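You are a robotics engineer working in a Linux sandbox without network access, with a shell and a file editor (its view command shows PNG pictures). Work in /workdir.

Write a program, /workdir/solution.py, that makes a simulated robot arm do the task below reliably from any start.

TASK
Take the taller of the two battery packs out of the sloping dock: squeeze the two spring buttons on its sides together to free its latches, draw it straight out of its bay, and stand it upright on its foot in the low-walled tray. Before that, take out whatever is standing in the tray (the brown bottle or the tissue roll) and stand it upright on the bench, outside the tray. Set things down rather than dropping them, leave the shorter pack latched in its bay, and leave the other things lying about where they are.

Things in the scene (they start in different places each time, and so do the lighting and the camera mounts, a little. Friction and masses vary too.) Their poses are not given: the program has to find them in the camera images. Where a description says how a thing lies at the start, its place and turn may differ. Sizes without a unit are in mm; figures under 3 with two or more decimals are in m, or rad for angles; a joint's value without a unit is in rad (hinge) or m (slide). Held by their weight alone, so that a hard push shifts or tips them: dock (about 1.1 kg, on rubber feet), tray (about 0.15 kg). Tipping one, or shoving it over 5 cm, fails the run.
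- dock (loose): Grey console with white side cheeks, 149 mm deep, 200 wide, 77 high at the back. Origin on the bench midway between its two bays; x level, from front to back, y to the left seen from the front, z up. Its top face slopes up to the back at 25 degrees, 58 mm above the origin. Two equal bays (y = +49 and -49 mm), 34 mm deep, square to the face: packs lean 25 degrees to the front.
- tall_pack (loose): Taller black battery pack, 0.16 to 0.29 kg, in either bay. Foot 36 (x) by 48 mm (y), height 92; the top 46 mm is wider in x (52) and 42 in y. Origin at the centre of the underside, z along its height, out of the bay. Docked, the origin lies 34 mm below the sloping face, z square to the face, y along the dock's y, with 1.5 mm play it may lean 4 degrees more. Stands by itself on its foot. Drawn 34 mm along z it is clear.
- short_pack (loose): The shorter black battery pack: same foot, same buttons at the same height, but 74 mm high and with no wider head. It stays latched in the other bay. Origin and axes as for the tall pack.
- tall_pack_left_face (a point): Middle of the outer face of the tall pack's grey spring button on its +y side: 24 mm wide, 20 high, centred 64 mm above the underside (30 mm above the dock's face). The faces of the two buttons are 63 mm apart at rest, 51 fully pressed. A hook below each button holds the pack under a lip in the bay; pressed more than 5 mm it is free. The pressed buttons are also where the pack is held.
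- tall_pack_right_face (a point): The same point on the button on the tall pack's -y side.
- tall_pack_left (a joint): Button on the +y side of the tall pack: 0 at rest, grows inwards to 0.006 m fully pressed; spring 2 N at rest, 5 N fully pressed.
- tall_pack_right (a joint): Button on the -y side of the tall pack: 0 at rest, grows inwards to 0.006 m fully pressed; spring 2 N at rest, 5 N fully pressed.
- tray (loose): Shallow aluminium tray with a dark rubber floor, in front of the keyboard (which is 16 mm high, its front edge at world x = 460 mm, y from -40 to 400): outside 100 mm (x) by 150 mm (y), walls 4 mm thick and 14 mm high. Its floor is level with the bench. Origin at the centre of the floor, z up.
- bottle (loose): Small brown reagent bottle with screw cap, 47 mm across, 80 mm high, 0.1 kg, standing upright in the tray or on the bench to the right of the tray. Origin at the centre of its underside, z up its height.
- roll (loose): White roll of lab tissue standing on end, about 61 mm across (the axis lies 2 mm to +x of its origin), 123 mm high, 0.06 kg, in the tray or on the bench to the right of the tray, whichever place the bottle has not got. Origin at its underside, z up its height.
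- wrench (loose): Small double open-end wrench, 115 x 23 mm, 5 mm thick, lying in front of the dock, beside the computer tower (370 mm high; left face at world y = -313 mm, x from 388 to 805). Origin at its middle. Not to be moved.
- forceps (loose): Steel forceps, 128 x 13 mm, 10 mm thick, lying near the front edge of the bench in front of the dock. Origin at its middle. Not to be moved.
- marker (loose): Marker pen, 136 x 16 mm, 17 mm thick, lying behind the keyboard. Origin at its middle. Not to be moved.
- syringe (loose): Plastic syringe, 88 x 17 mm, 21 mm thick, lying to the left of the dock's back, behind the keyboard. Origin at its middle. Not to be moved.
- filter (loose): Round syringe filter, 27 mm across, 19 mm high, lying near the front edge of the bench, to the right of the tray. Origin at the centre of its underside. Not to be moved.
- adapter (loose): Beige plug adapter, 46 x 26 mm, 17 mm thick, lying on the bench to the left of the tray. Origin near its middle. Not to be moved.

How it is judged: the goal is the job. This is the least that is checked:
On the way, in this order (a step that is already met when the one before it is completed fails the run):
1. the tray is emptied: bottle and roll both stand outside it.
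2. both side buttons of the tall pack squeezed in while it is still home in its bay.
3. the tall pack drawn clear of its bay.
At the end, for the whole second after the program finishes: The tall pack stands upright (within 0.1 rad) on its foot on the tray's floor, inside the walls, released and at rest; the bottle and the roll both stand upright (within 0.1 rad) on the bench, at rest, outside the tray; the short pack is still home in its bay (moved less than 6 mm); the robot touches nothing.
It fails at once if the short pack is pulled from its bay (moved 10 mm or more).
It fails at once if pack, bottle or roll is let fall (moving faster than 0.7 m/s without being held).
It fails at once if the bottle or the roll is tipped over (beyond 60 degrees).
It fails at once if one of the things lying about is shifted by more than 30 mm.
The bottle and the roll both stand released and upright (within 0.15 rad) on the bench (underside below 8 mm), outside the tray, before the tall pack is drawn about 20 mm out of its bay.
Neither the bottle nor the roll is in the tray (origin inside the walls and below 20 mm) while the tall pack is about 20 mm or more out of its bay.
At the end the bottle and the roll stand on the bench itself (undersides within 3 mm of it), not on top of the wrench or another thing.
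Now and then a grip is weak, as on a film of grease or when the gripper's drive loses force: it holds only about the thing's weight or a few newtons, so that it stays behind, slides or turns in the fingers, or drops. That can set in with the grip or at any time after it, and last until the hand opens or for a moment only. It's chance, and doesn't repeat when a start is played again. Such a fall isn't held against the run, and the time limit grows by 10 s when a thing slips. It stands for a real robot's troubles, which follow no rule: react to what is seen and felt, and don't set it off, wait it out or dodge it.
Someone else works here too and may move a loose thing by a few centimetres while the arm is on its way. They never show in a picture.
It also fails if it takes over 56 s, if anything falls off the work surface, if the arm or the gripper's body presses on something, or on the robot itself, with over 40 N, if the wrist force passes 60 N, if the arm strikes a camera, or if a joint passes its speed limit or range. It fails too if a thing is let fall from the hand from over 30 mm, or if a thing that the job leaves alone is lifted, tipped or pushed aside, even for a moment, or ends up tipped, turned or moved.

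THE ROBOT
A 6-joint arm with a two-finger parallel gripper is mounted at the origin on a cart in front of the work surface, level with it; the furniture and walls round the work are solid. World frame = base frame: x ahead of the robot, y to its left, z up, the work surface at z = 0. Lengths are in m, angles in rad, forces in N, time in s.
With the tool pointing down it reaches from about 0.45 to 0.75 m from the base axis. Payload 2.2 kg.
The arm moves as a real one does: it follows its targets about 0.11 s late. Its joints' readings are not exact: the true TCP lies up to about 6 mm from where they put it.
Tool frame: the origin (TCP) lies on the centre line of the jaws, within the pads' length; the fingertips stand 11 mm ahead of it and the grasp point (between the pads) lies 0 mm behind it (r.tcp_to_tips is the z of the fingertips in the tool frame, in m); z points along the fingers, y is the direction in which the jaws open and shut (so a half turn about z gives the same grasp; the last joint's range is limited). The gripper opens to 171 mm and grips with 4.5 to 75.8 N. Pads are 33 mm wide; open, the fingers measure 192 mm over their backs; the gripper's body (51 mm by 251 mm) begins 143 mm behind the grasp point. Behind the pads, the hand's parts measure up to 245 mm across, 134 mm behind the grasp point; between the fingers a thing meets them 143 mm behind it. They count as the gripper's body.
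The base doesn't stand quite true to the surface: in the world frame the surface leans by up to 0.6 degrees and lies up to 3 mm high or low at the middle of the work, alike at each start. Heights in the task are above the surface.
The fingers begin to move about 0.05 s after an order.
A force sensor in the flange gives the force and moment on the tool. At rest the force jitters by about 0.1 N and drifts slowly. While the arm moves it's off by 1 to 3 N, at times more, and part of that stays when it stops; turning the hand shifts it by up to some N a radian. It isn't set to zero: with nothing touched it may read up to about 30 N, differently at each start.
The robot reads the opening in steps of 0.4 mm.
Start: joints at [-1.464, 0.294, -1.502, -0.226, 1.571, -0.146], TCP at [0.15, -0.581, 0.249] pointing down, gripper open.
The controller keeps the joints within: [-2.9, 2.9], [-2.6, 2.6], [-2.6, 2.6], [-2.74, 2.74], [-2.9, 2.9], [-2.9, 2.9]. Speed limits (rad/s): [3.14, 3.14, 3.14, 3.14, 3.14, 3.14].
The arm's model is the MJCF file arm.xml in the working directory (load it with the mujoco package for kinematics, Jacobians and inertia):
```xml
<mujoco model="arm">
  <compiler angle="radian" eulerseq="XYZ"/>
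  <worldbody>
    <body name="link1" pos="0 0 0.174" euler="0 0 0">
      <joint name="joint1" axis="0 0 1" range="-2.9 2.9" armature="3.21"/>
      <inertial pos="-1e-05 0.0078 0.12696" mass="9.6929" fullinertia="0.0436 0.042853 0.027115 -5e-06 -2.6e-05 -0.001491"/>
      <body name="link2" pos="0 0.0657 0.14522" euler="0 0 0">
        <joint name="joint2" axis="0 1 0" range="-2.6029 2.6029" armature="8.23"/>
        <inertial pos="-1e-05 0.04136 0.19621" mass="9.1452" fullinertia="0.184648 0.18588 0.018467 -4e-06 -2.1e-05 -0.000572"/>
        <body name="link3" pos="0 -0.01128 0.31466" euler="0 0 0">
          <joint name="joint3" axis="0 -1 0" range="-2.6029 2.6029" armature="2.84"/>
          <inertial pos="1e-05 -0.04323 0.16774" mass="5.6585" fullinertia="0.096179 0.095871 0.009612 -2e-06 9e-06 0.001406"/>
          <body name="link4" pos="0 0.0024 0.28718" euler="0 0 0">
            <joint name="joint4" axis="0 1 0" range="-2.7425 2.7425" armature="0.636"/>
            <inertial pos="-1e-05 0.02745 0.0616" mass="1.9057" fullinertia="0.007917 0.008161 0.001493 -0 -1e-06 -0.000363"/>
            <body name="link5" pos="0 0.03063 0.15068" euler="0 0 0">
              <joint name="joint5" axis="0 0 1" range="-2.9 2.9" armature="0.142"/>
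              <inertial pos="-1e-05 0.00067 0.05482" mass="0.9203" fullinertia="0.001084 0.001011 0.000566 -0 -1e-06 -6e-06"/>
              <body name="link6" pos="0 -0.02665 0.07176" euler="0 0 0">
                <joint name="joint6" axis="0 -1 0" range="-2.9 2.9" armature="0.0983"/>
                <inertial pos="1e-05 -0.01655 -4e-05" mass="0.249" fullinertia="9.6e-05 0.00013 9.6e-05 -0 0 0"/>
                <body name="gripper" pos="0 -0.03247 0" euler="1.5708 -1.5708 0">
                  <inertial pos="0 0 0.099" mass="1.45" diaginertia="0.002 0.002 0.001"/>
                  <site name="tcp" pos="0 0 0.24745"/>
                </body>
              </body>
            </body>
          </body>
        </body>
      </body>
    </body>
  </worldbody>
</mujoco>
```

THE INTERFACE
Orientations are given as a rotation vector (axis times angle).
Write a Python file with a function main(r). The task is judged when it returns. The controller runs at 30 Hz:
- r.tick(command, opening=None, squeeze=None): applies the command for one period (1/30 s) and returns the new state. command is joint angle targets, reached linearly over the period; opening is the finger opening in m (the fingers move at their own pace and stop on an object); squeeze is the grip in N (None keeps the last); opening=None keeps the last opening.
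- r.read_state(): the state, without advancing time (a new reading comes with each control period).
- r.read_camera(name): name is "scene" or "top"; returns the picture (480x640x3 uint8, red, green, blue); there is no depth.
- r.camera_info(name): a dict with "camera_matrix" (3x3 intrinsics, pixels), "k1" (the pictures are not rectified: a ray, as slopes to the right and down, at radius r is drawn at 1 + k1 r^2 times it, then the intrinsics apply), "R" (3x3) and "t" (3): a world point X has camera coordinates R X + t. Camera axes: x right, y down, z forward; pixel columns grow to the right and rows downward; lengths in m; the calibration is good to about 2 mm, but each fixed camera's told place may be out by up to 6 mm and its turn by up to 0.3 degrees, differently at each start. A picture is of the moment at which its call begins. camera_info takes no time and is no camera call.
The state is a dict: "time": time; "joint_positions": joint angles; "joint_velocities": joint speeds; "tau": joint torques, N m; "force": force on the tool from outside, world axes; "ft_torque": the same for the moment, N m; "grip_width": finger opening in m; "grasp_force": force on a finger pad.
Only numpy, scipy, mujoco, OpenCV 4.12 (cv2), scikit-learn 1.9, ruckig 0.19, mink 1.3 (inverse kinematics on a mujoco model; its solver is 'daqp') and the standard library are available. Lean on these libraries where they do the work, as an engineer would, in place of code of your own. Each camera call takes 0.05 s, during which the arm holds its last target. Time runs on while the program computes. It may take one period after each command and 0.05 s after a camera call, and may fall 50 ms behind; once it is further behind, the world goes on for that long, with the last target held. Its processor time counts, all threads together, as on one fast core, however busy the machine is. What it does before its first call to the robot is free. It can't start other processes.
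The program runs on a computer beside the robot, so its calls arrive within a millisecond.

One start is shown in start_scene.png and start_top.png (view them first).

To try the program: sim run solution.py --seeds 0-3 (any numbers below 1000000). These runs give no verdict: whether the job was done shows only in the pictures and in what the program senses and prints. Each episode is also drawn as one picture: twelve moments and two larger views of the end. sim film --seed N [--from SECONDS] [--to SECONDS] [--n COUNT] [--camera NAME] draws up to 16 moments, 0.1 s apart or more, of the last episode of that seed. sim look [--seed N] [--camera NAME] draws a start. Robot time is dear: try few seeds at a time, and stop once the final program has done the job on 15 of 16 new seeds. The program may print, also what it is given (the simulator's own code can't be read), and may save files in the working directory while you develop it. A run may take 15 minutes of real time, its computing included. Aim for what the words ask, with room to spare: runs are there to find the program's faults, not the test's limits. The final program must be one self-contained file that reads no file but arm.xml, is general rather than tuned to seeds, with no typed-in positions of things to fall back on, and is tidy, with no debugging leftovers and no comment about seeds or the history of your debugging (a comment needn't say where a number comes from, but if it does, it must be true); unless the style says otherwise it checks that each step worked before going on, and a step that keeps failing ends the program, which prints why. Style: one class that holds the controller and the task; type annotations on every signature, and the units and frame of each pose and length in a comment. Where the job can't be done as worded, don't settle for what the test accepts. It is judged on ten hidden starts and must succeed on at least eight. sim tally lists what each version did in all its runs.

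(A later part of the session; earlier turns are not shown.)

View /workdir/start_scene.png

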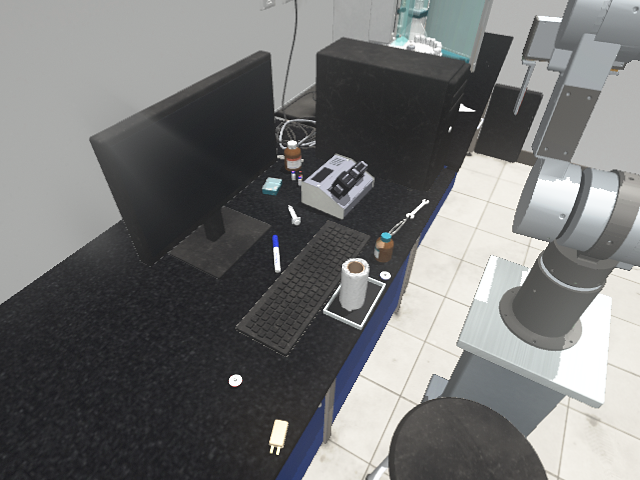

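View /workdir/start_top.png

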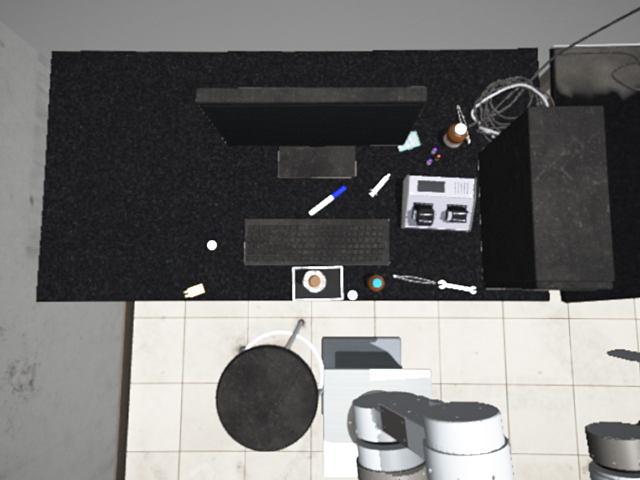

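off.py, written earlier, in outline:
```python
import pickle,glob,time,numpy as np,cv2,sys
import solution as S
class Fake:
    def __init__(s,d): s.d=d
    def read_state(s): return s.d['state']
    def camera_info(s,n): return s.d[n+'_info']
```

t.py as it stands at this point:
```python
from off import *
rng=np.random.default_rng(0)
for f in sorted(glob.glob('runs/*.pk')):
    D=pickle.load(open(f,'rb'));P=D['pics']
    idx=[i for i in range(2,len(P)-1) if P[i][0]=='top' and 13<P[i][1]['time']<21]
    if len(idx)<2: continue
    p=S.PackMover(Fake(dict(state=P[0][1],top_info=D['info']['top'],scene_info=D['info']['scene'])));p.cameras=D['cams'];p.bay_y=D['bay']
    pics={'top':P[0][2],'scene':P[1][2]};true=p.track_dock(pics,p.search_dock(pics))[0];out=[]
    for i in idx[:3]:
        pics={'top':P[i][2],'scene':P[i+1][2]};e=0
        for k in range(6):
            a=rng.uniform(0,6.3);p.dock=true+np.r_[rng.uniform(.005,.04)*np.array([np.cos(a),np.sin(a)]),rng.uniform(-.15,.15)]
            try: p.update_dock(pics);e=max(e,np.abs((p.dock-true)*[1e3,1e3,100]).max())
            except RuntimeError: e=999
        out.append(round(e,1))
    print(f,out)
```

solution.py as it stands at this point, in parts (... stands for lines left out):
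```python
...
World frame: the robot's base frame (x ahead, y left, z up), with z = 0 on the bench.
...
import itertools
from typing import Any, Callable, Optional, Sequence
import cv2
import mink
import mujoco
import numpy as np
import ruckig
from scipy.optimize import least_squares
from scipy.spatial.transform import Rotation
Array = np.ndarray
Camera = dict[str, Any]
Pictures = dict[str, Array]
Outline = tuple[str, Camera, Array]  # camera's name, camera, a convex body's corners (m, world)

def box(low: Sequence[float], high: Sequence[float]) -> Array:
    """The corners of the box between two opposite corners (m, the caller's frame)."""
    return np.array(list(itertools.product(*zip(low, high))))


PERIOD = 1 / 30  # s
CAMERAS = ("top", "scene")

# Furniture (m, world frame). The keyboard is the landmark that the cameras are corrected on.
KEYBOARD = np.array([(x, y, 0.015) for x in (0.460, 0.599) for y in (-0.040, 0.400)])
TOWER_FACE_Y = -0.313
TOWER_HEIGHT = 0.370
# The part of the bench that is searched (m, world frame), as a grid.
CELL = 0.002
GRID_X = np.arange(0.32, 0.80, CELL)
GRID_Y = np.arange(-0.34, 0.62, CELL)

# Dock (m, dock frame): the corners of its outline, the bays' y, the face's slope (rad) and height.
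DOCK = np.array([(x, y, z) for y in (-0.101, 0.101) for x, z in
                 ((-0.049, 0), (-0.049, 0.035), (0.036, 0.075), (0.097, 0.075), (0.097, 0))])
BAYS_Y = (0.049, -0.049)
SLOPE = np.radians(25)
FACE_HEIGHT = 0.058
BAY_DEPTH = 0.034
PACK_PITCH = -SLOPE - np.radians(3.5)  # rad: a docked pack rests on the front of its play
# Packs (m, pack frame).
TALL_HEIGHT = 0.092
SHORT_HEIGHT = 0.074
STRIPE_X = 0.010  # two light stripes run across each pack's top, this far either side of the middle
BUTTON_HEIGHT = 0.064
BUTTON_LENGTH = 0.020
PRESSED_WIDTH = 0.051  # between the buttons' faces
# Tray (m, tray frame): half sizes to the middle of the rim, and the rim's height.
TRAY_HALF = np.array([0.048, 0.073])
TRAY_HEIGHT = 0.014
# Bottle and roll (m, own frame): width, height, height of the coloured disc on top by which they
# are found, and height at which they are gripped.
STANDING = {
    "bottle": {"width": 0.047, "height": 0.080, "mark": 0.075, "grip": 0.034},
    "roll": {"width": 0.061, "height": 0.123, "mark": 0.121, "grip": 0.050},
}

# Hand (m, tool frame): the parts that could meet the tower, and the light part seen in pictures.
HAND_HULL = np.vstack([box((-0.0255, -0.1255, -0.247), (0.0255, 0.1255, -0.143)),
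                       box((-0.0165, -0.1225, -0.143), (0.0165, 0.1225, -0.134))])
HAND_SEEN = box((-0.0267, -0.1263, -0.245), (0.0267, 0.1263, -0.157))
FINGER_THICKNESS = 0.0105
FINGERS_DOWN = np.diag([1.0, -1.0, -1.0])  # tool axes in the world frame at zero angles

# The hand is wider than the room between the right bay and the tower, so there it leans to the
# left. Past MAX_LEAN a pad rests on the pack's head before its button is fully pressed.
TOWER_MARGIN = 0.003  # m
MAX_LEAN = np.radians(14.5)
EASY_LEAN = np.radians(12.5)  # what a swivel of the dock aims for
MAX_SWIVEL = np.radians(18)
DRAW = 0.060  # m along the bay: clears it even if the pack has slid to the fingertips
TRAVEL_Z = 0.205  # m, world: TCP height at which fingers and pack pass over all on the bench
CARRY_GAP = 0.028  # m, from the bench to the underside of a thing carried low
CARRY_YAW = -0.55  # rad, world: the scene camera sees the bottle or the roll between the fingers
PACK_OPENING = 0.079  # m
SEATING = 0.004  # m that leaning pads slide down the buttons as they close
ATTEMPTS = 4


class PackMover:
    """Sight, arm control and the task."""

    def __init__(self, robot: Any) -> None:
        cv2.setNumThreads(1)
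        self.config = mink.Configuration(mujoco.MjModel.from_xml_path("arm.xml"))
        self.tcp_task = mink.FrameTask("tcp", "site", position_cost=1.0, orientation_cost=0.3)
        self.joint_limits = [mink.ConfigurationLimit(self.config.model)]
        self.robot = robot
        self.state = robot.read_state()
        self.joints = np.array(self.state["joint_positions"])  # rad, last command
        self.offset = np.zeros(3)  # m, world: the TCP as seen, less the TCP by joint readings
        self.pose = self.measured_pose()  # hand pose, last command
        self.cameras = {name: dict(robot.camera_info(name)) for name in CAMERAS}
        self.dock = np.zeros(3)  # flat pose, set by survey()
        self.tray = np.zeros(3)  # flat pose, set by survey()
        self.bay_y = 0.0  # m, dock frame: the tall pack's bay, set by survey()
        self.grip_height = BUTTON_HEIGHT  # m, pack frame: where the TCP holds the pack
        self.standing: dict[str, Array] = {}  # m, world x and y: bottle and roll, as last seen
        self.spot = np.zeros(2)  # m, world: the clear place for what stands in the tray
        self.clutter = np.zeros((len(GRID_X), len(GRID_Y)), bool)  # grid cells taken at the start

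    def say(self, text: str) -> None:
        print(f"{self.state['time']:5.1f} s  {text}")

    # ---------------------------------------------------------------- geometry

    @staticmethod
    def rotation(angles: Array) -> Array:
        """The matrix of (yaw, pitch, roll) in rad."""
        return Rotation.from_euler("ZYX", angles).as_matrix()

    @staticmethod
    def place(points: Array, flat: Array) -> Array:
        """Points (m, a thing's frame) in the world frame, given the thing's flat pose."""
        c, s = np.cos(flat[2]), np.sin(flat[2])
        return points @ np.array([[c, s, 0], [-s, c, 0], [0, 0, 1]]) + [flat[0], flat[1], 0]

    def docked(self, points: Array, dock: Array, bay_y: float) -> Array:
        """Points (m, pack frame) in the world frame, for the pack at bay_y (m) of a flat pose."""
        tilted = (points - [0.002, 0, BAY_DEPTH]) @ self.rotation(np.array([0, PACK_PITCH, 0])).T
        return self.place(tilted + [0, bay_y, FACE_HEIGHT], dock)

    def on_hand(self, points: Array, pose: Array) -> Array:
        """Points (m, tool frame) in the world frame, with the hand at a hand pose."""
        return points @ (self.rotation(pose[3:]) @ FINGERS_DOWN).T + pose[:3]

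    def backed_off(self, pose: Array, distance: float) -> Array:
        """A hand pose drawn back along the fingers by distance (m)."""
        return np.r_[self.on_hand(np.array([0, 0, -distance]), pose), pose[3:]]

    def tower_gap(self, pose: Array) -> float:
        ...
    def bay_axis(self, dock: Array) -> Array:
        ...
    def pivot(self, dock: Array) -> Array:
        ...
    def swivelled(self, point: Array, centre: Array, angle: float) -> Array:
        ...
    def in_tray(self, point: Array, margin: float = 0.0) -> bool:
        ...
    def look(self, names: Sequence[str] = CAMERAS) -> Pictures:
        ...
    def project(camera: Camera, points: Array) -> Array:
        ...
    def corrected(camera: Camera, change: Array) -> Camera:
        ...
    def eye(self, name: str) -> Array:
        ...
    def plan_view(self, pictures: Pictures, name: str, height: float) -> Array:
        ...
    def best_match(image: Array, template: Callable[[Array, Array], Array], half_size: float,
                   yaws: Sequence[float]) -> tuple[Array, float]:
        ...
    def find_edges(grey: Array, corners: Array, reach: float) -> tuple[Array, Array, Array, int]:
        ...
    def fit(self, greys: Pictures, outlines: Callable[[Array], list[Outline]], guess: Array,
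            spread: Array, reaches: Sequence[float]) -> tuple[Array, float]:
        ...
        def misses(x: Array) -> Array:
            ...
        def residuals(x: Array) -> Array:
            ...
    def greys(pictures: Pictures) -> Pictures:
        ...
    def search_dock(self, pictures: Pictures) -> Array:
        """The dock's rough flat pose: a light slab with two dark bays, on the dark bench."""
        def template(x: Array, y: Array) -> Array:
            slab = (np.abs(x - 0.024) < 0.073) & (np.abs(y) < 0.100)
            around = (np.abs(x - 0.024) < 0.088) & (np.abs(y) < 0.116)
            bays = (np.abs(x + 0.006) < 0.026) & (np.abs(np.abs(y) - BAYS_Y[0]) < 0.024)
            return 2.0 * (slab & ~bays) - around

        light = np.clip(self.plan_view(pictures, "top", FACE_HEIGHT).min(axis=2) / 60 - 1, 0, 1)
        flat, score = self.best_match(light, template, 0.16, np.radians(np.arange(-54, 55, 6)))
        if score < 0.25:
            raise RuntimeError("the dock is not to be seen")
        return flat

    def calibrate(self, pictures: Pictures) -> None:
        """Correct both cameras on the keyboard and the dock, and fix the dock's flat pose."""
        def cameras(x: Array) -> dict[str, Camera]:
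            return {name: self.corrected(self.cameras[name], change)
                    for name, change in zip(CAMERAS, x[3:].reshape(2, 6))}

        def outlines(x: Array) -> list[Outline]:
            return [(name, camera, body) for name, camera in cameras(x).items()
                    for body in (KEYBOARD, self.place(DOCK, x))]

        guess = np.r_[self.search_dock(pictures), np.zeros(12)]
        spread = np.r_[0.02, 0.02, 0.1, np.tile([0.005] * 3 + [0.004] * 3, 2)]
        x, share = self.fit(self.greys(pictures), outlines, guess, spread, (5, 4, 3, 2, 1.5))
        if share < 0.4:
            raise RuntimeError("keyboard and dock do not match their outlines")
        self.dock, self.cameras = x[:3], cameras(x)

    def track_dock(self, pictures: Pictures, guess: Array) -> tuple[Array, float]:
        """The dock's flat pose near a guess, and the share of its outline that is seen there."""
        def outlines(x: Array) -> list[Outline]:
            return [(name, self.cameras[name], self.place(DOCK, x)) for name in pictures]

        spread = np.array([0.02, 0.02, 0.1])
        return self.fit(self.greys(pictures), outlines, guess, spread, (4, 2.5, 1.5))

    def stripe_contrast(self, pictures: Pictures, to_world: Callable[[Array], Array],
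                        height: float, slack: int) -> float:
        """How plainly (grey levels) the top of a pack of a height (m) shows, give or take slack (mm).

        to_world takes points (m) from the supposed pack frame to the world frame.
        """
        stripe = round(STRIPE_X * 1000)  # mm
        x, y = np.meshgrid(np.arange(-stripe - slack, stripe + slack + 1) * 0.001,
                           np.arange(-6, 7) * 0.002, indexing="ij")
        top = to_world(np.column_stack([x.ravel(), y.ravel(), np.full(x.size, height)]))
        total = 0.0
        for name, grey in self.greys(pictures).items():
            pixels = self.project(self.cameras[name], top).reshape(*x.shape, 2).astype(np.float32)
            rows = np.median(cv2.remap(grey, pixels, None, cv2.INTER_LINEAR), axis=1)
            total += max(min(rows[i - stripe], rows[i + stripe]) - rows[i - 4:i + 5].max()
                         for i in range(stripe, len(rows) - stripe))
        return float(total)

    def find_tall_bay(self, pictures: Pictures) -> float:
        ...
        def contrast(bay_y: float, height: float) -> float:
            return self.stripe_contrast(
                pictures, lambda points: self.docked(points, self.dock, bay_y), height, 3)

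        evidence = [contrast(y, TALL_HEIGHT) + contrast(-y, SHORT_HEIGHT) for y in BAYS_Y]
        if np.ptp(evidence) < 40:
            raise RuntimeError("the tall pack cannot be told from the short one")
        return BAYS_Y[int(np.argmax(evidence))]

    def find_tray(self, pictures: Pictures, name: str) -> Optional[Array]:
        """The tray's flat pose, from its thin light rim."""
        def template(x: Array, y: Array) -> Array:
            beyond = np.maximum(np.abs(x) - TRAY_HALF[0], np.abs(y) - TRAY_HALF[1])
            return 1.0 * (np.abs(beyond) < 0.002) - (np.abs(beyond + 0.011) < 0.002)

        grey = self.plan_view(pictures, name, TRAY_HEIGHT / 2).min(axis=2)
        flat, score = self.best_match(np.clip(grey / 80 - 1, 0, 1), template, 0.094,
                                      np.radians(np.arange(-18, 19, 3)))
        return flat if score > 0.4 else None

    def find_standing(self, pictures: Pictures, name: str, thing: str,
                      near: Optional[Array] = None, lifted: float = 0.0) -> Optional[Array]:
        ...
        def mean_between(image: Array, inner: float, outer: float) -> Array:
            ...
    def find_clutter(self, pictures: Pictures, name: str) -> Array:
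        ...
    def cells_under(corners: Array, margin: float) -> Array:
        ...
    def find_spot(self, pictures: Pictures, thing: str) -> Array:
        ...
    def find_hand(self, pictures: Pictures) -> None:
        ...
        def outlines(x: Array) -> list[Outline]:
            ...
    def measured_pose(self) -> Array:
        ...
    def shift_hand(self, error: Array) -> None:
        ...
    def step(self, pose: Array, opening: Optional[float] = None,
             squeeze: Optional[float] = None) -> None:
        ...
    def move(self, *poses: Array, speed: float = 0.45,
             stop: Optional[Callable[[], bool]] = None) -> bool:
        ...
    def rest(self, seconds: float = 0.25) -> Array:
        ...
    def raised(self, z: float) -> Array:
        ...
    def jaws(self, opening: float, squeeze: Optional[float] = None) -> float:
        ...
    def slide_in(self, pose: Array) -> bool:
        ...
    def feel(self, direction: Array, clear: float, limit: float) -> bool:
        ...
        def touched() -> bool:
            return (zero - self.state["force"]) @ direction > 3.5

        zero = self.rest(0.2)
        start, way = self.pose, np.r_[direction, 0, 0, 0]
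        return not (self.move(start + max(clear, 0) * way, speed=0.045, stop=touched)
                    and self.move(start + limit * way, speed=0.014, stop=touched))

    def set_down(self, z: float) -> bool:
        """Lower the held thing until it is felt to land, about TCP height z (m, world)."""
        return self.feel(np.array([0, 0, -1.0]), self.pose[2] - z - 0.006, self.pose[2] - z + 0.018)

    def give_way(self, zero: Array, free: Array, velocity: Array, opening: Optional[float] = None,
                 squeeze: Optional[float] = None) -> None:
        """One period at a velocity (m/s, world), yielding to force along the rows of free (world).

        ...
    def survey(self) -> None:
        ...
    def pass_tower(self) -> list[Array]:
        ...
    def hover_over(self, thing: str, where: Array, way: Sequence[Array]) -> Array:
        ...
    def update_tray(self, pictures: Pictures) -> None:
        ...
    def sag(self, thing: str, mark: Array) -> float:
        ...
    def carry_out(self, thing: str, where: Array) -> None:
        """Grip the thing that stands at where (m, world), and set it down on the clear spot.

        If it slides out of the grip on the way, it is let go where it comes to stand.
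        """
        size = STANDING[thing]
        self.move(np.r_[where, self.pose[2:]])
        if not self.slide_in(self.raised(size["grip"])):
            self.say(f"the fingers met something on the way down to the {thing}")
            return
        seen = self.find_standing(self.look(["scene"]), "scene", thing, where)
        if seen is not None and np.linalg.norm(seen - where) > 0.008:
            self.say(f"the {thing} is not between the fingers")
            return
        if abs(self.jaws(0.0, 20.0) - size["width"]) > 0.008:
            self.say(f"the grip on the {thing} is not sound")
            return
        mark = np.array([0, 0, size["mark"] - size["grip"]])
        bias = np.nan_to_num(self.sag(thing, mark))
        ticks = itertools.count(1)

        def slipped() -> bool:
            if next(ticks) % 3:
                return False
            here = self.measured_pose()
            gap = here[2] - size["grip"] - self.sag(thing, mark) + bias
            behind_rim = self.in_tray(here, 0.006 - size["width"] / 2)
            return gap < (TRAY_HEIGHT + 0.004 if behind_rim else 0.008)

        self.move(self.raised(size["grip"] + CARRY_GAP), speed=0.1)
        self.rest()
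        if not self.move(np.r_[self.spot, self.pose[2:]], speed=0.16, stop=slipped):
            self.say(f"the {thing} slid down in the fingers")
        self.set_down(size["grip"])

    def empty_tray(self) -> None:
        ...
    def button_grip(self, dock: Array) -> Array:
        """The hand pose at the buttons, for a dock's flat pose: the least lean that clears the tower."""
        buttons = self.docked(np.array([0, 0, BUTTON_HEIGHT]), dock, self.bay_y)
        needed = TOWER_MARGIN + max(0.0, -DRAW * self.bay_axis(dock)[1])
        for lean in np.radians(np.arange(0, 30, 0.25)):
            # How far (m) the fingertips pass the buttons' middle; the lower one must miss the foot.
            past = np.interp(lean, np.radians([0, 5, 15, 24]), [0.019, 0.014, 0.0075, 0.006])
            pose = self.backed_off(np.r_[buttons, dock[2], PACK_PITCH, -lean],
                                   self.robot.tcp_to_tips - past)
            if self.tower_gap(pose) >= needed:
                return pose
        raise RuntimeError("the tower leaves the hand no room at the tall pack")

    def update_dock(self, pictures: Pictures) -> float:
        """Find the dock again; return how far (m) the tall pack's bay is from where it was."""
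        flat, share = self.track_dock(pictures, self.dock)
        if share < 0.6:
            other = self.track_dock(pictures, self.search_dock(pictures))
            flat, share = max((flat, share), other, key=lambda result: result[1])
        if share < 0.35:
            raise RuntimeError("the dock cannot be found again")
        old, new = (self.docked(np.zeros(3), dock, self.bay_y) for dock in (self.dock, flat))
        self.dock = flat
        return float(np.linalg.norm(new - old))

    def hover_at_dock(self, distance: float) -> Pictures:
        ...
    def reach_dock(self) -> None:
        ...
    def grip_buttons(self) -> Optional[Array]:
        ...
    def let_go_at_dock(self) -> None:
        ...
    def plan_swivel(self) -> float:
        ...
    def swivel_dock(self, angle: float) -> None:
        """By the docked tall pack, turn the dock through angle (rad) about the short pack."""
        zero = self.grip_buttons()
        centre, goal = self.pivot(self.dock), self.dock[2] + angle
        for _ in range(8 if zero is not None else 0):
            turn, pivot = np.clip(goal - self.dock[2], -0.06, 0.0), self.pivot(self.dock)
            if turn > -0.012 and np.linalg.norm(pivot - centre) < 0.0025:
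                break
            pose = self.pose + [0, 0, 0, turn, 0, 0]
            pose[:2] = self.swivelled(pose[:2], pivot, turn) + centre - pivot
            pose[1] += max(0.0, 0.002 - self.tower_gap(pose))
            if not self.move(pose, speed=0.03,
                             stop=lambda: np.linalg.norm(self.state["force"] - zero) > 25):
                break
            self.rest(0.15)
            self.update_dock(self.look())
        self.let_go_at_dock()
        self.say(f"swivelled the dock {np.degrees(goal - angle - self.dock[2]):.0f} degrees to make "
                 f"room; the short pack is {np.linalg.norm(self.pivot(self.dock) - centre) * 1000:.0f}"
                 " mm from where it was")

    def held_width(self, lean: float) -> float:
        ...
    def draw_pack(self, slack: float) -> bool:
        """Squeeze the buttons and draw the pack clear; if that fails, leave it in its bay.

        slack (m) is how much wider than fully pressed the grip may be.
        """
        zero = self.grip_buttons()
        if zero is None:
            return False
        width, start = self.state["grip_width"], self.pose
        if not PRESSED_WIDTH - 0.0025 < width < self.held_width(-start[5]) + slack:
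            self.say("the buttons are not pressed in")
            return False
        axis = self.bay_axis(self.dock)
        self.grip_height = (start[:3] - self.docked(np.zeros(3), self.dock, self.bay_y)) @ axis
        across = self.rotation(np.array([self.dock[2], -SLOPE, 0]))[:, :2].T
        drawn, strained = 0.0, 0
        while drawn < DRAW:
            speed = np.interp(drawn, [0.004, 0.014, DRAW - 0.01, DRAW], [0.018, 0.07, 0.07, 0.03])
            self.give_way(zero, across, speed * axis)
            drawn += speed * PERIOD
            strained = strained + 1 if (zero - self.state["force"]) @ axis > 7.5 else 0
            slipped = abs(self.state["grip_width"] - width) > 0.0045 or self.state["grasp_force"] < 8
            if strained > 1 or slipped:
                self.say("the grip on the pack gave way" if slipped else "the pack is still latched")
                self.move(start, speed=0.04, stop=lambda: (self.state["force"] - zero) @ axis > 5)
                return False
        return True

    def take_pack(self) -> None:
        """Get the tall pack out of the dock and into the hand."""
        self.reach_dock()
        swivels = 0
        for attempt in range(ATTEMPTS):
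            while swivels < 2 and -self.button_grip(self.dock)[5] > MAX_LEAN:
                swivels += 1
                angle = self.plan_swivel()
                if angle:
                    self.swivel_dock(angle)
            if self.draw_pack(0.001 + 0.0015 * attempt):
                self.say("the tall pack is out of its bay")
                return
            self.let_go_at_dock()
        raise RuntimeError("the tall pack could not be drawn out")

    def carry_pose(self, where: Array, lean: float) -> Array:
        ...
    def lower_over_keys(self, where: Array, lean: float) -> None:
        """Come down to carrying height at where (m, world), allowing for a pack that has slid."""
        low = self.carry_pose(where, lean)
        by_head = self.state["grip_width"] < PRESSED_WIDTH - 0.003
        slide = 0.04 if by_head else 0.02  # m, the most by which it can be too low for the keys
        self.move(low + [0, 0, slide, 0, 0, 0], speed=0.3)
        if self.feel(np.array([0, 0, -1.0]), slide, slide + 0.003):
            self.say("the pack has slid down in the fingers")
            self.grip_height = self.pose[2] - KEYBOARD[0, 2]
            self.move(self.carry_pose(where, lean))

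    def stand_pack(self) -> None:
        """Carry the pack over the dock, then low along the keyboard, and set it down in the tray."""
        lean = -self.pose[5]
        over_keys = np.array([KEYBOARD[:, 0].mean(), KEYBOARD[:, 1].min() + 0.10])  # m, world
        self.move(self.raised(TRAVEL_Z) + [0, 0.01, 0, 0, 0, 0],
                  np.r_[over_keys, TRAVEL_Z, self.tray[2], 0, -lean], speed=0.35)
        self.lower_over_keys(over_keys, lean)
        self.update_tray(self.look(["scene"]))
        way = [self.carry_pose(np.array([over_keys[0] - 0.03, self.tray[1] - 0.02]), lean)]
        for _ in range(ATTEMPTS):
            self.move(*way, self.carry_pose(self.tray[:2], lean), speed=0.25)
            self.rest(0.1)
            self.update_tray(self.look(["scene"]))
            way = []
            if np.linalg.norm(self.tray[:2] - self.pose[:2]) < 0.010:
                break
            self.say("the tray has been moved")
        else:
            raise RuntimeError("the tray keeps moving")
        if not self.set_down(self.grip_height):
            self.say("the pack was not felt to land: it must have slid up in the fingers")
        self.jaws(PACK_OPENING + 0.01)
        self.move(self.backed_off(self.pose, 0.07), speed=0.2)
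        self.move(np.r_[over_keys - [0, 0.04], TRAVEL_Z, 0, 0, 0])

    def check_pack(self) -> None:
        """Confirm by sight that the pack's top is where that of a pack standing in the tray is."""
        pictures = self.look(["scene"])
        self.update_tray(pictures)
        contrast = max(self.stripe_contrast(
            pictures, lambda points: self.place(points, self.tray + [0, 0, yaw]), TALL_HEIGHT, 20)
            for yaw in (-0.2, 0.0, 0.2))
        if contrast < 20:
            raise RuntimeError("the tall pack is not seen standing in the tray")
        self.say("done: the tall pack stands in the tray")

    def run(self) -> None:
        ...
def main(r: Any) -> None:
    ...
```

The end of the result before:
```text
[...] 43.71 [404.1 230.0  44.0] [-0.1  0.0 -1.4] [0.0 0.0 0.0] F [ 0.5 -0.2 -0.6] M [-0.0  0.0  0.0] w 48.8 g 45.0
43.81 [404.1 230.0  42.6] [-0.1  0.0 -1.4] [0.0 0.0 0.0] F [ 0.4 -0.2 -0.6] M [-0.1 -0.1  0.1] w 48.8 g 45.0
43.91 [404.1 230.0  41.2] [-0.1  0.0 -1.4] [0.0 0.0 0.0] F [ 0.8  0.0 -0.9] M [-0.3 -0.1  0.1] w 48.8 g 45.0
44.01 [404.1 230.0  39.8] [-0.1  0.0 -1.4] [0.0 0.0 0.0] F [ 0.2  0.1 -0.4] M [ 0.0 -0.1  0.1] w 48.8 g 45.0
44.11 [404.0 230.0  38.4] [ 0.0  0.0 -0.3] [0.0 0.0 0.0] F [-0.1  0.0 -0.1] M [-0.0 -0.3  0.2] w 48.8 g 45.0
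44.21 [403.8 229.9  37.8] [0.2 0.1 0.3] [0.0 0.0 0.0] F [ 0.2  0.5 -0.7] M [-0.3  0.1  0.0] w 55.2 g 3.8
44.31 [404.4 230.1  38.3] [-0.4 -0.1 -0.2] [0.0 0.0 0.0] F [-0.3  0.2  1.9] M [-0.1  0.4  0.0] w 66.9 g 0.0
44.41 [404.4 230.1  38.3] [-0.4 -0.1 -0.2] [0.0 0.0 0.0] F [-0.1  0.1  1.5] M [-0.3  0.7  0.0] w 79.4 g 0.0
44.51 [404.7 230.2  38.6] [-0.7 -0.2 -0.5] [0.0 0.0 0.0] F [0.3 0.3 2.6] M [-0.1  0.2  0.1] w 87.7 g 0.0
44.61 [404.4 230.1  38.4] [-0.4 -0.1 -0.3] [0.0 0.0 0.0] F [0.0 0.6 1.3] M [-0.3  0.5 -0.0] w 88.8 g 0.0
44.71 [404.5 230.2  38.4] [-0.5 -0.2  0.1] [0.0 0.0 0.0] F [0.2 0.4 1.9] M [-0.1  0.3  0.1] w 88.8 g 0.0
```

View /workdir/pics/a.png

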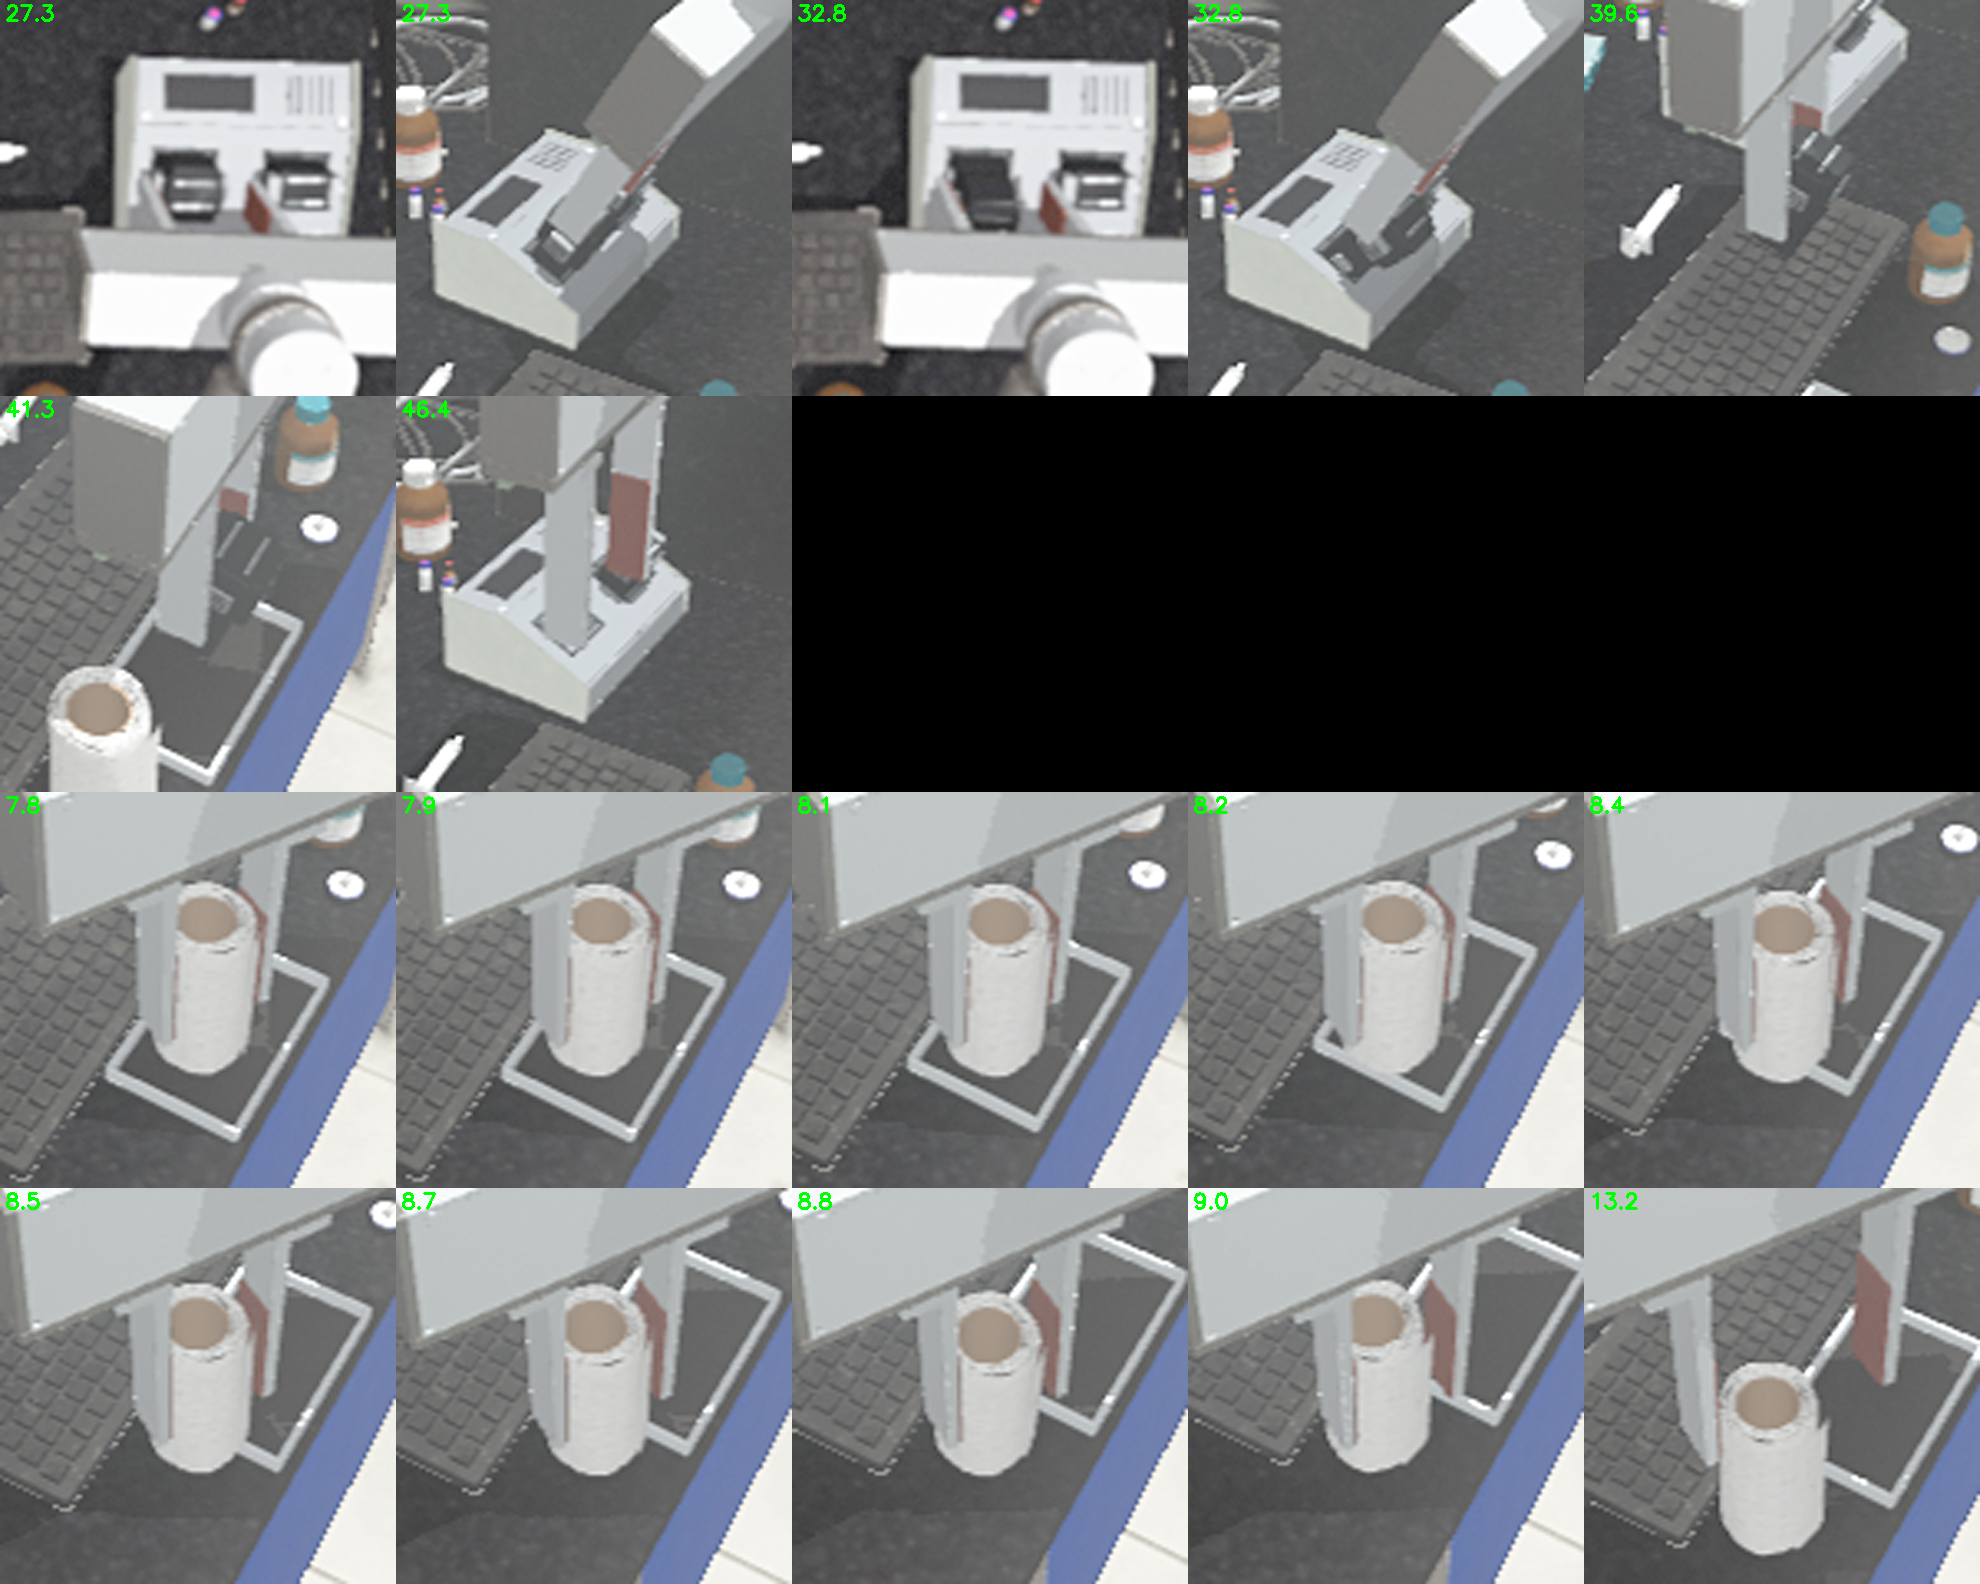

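```bash
cd /workdir; cat > exp.py <<'E'

def run(self):
    self.survey()
    self.move(*self.pass_tower(), np.array([.5,-.03,.25,0,0,0]))
    self.reach_dock()
    self.grip_buttons(); ax=self.bay_axis(self.dock); g=self.pose.copy()
    self.move(self.pose+np.r_[ax*.026,0,0,0],speed=.04);self.rest(.1)
    self.let_go_at_dock()
    self.step(self.pose,0.,10.)
    self.move(self.backed_off(g,.16));self.rest();self.look()
    top=self.backed_off(g,.085);top[0]-=.008
    self.move(top);z=self.rest();L=[]
    def st():
        f=(self.state['force']-z)@ax;L.append(((self.measured_pose()-g)[:3]@ax*1e3-47,f));return f>22
    self.move(top-np.r_[ax*.042,0,0,0],speed=.015,stop=st);print(np.round(L[::3]+L[-1:],1).T)
    self.move(self.backed_off(g,.16));self.rest();self.look()
PackMover.run=run
E
cat solution.py exp.py wrap.py > dev.py; sim run dev.py --seeds 14; cat > t.py <<'E'
from off import *
D=pickle.load(open('runs/54311.pk','rb'));P=D['pics']
p=S.PackMover(Fake(dict(state=P[0][1],top_info=D['info']['top'],scene_info=D['info']['scene'])));p.cameras=D['cams'];p.bay_y=D['bay'];p.dock=D['dock']
o=[]
for n,s,im,_ in P[-4:]:
    u=p.project(p.cameras[n],p.docked(np.array([[0,0,.07]]),p.dock,p.bay_y))[0].astype(int)
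    o.append(cv2.resize((255*(im[u[1]-35:u[1]+35,u[0]-35:u[0]+35,::-1]/255)**.6).astype('u1'),None,fx=7,fy=7,interpolation=cv2.INTER_CUBIC))
cv2.imwrite('pics/a.png',np.hstack(o))
pics={'top':P[-4][2],'scene':P[-3][2]};R=[]
for up in range(0,32,2):
  for dx in range(-36,5,2):
    for t in (0,8,16,24):
        R.append((round(p.stripe_contrast(pics,lambda q:p.docked((q-[0,0,.092])@p.rotation(np.array([0,-np.radians(t),0])).T+[dx/1e3,0,.092+up/1e3],p.dock,p.bay_y),.092,0)),up,dx,t))
print(sorted(R)[-8:])
E
python t.py
```

View /workdir/pics/a.png

```text
seed 14: ran (19.62 s, 0.53 s of it while the program computed)
  peaks (forces smoothed over 0.04 s; joint_speed as a share of its limit): {'wrist_N': 24.23, 'joint_speed': 0.76}
  printed:
    [[42.  42.1 40.7 38.4 36.4 34.7 33.  31.4 29.7 28.1 26.4 25.5 24.9 24.3
      23.8 23.3 23.1]
     [-0.5 -0.2 -0.2 -0.9 -0.2 -0.6 -0.7 -0.6 -0.1 -0.2 -0.3  5.2  9.6 13.8
      17.4 22.  22.9]]
    log 54311
seed 14 drawn, picture: /workdir/pics/film_36_14.png
1 run
[(121, 26, -24, 8), (122, 26, -24, 16), (124, 22, -24, 8), (140, 22, -24, 24), (145, 24, -24, 8), (149, 22, -24, 16), (151, 24, -24, 24), (155, 24, -24, 16)]
```

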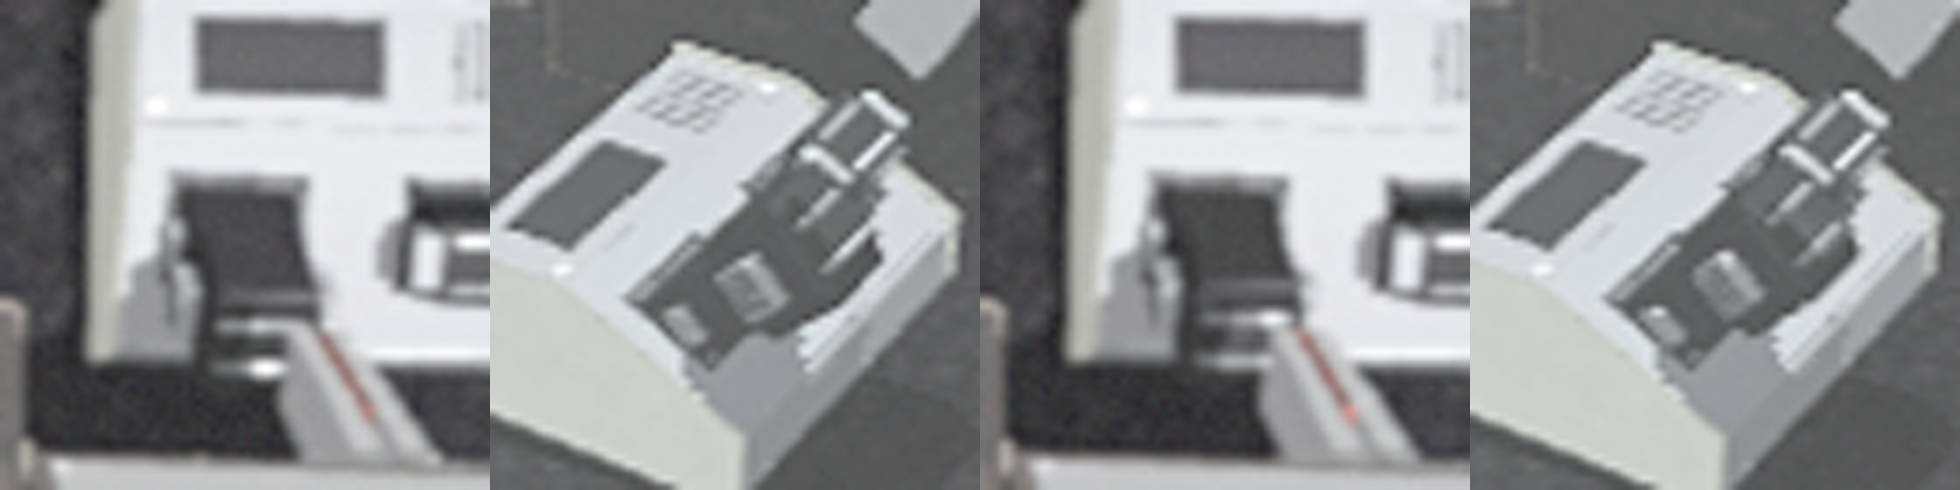

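```bash
cd /workdir; python - <<'E'
s=open('solution.py').read()
def rep(a,b):
    global s
    assert s.count(a)==1,(a,s.count(a)); s=s.replace(a,b)
rep("def stripe_contrast(self, pictures: Pictures,","def stripe_contrast(self, greys: Pictures,")
rep('''        for name, grey in self.greys(pictures).items():
            pixels''','''        for name, grey in greys.items():
            pixels''')
rep('''                pictures, lambda points: self.docked(points, self.dock, bay_y), height, 3)

''','''                greys, lambda points: self.docked(points, self.dock, bay_y), height, 3)

        greys = self.greys(pictures)
''')
rep('''        contrast = max(self.stripe_contrast(
            pictures, lambda''','''        greys = self.greys(pictures)
        contrast = max(self.stripe_contrast(
            greys, lambda''')
rep('''    def on_hand''','''    @staticmethod
    def perch_tilt(perch: Array) -> float:
        """How much further forwards (rad) than at home a perched pack leans, over the bay's edge."""
        return float(np.arctan2(perch[0], TALL_HEIGHT + perch[1] - BAY_DEPTH))

    def on_tall_pack(self, points: Array, dock: Array, perch: Array) -> Array:
        """Points of the tall pack (m, pack frame) in the world frame, in a dock at a flat pose.

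        perch (m, frame of the pack at home) is how far its top lies forwards of and above home.
        """
        top = np.array([0, 0, TALL_HEIGHT])
        tilted = (points - top) @ self.rotation(np.array([0, -self.perch_tilt(perch), 0])).T
        return self.docked(tilted + top + [-perch[0], 0, perch[1]], dock, self.bay_y)

    def on_hand''')
rep("        self.grip_height = BUTTON_HEIGHT","        self.perch = np.zeros(2)  # m, see on_tall_pack(): zero while the tall pack is home\n        self.grip_height = BUTTON_HEIGHT")
rep('''    def find_tray''','''    def find_perch(self, pictures: Pictures) -> Array:
        """How the tall pack sits in its bay (m, see on_tall_pack): let go half drawn, it can wedge."""
        def contrast(perch: Array) -> float:
            return self.stripe_contrast(
                greys, lambda points: self.on_tall_pack(points, self.dock, perch), TALL_HEIGHT, 1)

        greys = self.greys(pictures)
        perches = np.mgrid[-2:34:3, 0:34:2].reshape(2, -1).T * 0.001
        contrasts = [contrast(perch) for perch in perches]
        if max(contrasts) < 50:
            raise RuntimeError("the tall pack is no longer to be seen in its bay")
        perch = perches[np.argmax(contrasts)]
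        return perch if np.abs(perch).max() > 0.005 else np.zeros(2)

    def find_tray''')
rep("        buttons = self.docked(np.array([0, 0, BUTTON_HEIGHT]), dock, self.bay_y)\n","        buttons = self.on_tall_pack(np.array([0, 0, BUTTON_HEIGHT]), dock, self.perch)\n        pitch = PACK_PITCH - self.perch_tilt(self.perch)\n")
rep('''            pose = self.backed_off(np.r_[buttons, dock[2], PACK_PITCH, -lean],
                                   self.robot.tcp_to_tips - past)''','''            pose = self.backed_off(np.r_[buttons, dock[2], pitch, -lean], self.robot.tcp_to_tips - past)''')
rep('''        self.grip_height = (start[:3] - self.docked(np.zeros(3), self.dock, self.bay_y)) @ axis
''','''        foot = self.on_tall_pack(np.zeros(3), self.dock, self.perch)
        self.grip_height = float(np.linalg.norm(start[:3] - foot))
''')
rep('''            self.let_go_at_dock()
        raise''','''            self.let_go_at_dock()
            self.perch = self.find_perch(self.hover_at_dock(0.15))
        raise''')
rep("            while swivels < 2 and -self.button_grip(self.dock)[5] > MAX_LEAN:","            while swivels < 2 and not self.perch.any() and -self.button_grip(self.dock)[5] > MAX_LEAN:")
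a=s.index("        flat, share = self.track_dock(pictures, self.dock)");b=s.index("        if share < 0.35:")
s=s[:a]+'''        flat, share = self.track_dock(pictures, self.dock)
        if share < 0.75 or np.linalg.norm(flat[:2] - self.dock[:2]) > 0.003:
            guesses = [self.dock + [x, y, 0] for x in (-0.025, 0, 0.025) for y in (-0.025, 0, 0.025)]
            guesses.append(self.search_dock(pictures))
            flat, _ = max((self.track_dock(pictures, guess, (7, 5)) for guess in guesses),
                          key=lambda result: result[1])
            flat, share = self.track_dock(pictures, flat, (5, 4, 2.5, 1.5))
'''+s[b:]
rep("if share < 0.35:","if share < 0.5:")
rep("    def track_dock(self, pictures: Pictures, guess: Array) -> tuple[Array, float]:","    def track_dock(self, pictures: Pictures, guess: Array,\n                   reaches: Sequence[float] = (4, 2.5, 1.5)) -> tuple[Array, float]:")
rep("guess, spread, (4, 2.5, 1.5))","guess, spread, reaches)")
rep('''        flat, score = self.best_match(light, template, 0.16, np.radians(np.arange(-54, 55, 6)))
        if score < 0.25:
            raise RuntimeError("the dock is not to be seen")
        return flat
''','''        return self.best_match(light, template, 0.16, np.radians(np.arange(-54, 55, 6)))[0]
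''')
rep('''            self.rest(0.15)
            self.update_dock(self.look())
''','''            self.rest(0.15)
            self.dock, _ = self.track_dock(self.look(), self.dock + [0, 0, turn / 2])
''')
rep('''        if share < 0.4:
            raise RuntimeError("keyboard and dock do not match their outlines")
        self.dock, self.cameras = x[:3], cameras(x)
''','''        self.dock, self.cameras = x[:3], cameras(x)
        if share < 0.4 or self.track_dock(pictures, self.dock, (1.5,))[1] < 0.5:
            raise RuntimeError("keyboard and dock do not match their outlines")
''')
rep('''    def set_down(self, z: float) -> bool:
        """Lower the held thing until it is felt to land, about TCP height z (m, world)."""
        return self.feel(np.array([0, 0, -1.0]), self.pose[2] - z - 0.006, self.pose[2] - z + 0.018)''','''    def set_down(self, z: float, beyond: float) -> bool:
        """Lower the held thing until it is felt to land.

        That should be at TCP height z (m, world); the hand goes on at most beyond (m) further.
        """
        return self.feel(DOWN, self.pose[2] - z - 0.006, self.pose[2] - z + beyond)''')
rep('self.set_down(size["grip"])','self.set_down(size["grip"], 0.008)')
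rep('self.set_down(self.grip_height)','self.set_down(self.grip_height, 0.028)')
rep("self.feel(np.array([0, 0, -1.0]), slide","self.feel(DOWN, slide")
rep('CAMERAS = ("top", "scene")','CAMERAS = ("top", "scene")\nDOWN = np.array([0, 0, -1.0])  # world frame')
open('solution.py','w').write(s)
E
cat > t.py <<'E'
from off import *
rng=np.random.default_rng(0)
for f in sorted(glob.glob('runs/*.pk')):
    D=pickle.load(open(f,'rb'));P=D['pics']
    idx=[i for i in range(2,len(P)-1) if P[i][0]=='top' and 5<P[i][1]['time']<21 and P[i][1]['joint_positions'][0]<0]
    if len(idx)<2: continue
    p=S.PackMover(Fake(dict(state=P[0][1],top_info=D['info']['top'],scene_info=D['info']['scene'])));p.cameras=D['cams'];p.bay_y=D['bay']
    pics={'top':P[0][2],'scene':P[1][2]};true=p.track_dock(pics,p.search_dock(pics))[0];out=[];p.dock=true;pe=p.find_perch(pics)
    for i in idx[:3]:
        pics={'top':P[i][2],'scene':P[i+1][2]};e=0;t=time.process_time()
        for k in range(6):
            a=rng.uniform(0,6.3);p.dock=true+np.r_[rng.uniform(.005,.04)*np.array([np.cos(a),np.sin(a)]),rng.uniform(-.15,.15)]
            try: p.update_dock(pics);e=max(e,np.abs((p.dock-true)*[1e3,1e3,100]).max())
            except RuntimeError: e=999
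        out.append(round(float(e),1))
    print(f,out,round((time.process_time()-t)/6,2),pe)
    if '54311' in f: p.dock=true;t=time.process_time();print(p.find_perch({'top':P[-4][2],'scene':P[-3][2]})*1e3,time.process_time()-t)
E
OMP_NUM_THREADS=1 python t.py
```

```text
runs/51168.pk [0.0, 0.1, 0.0] 0.31 [0. 0.]
runs/52277.pk [0.1, 0.2, 0.2] 0.31 [0. 0.]
runs/52387.pk [0.0, 0.3, 0.3] 0.33 [0. 0.]
runs/52532.pk [0.1, 0.2, 0.1] 0.31 [0. 0.]
runs/52995.pk [0.1, 0.1, 0.2] 0.31 [0. 0.]
runs/53746.pk [0.1, 0.0, 0.1] 0.29 [0. 0.]
runs/54311.pk [0.2, 0.3, 0.2] 0.32 [0. 0.]
[25. 22.] 0.049223797999999874
runs/54610.pk [0.1, 0.2, 0.2] 0.32 [0. 0.]
```

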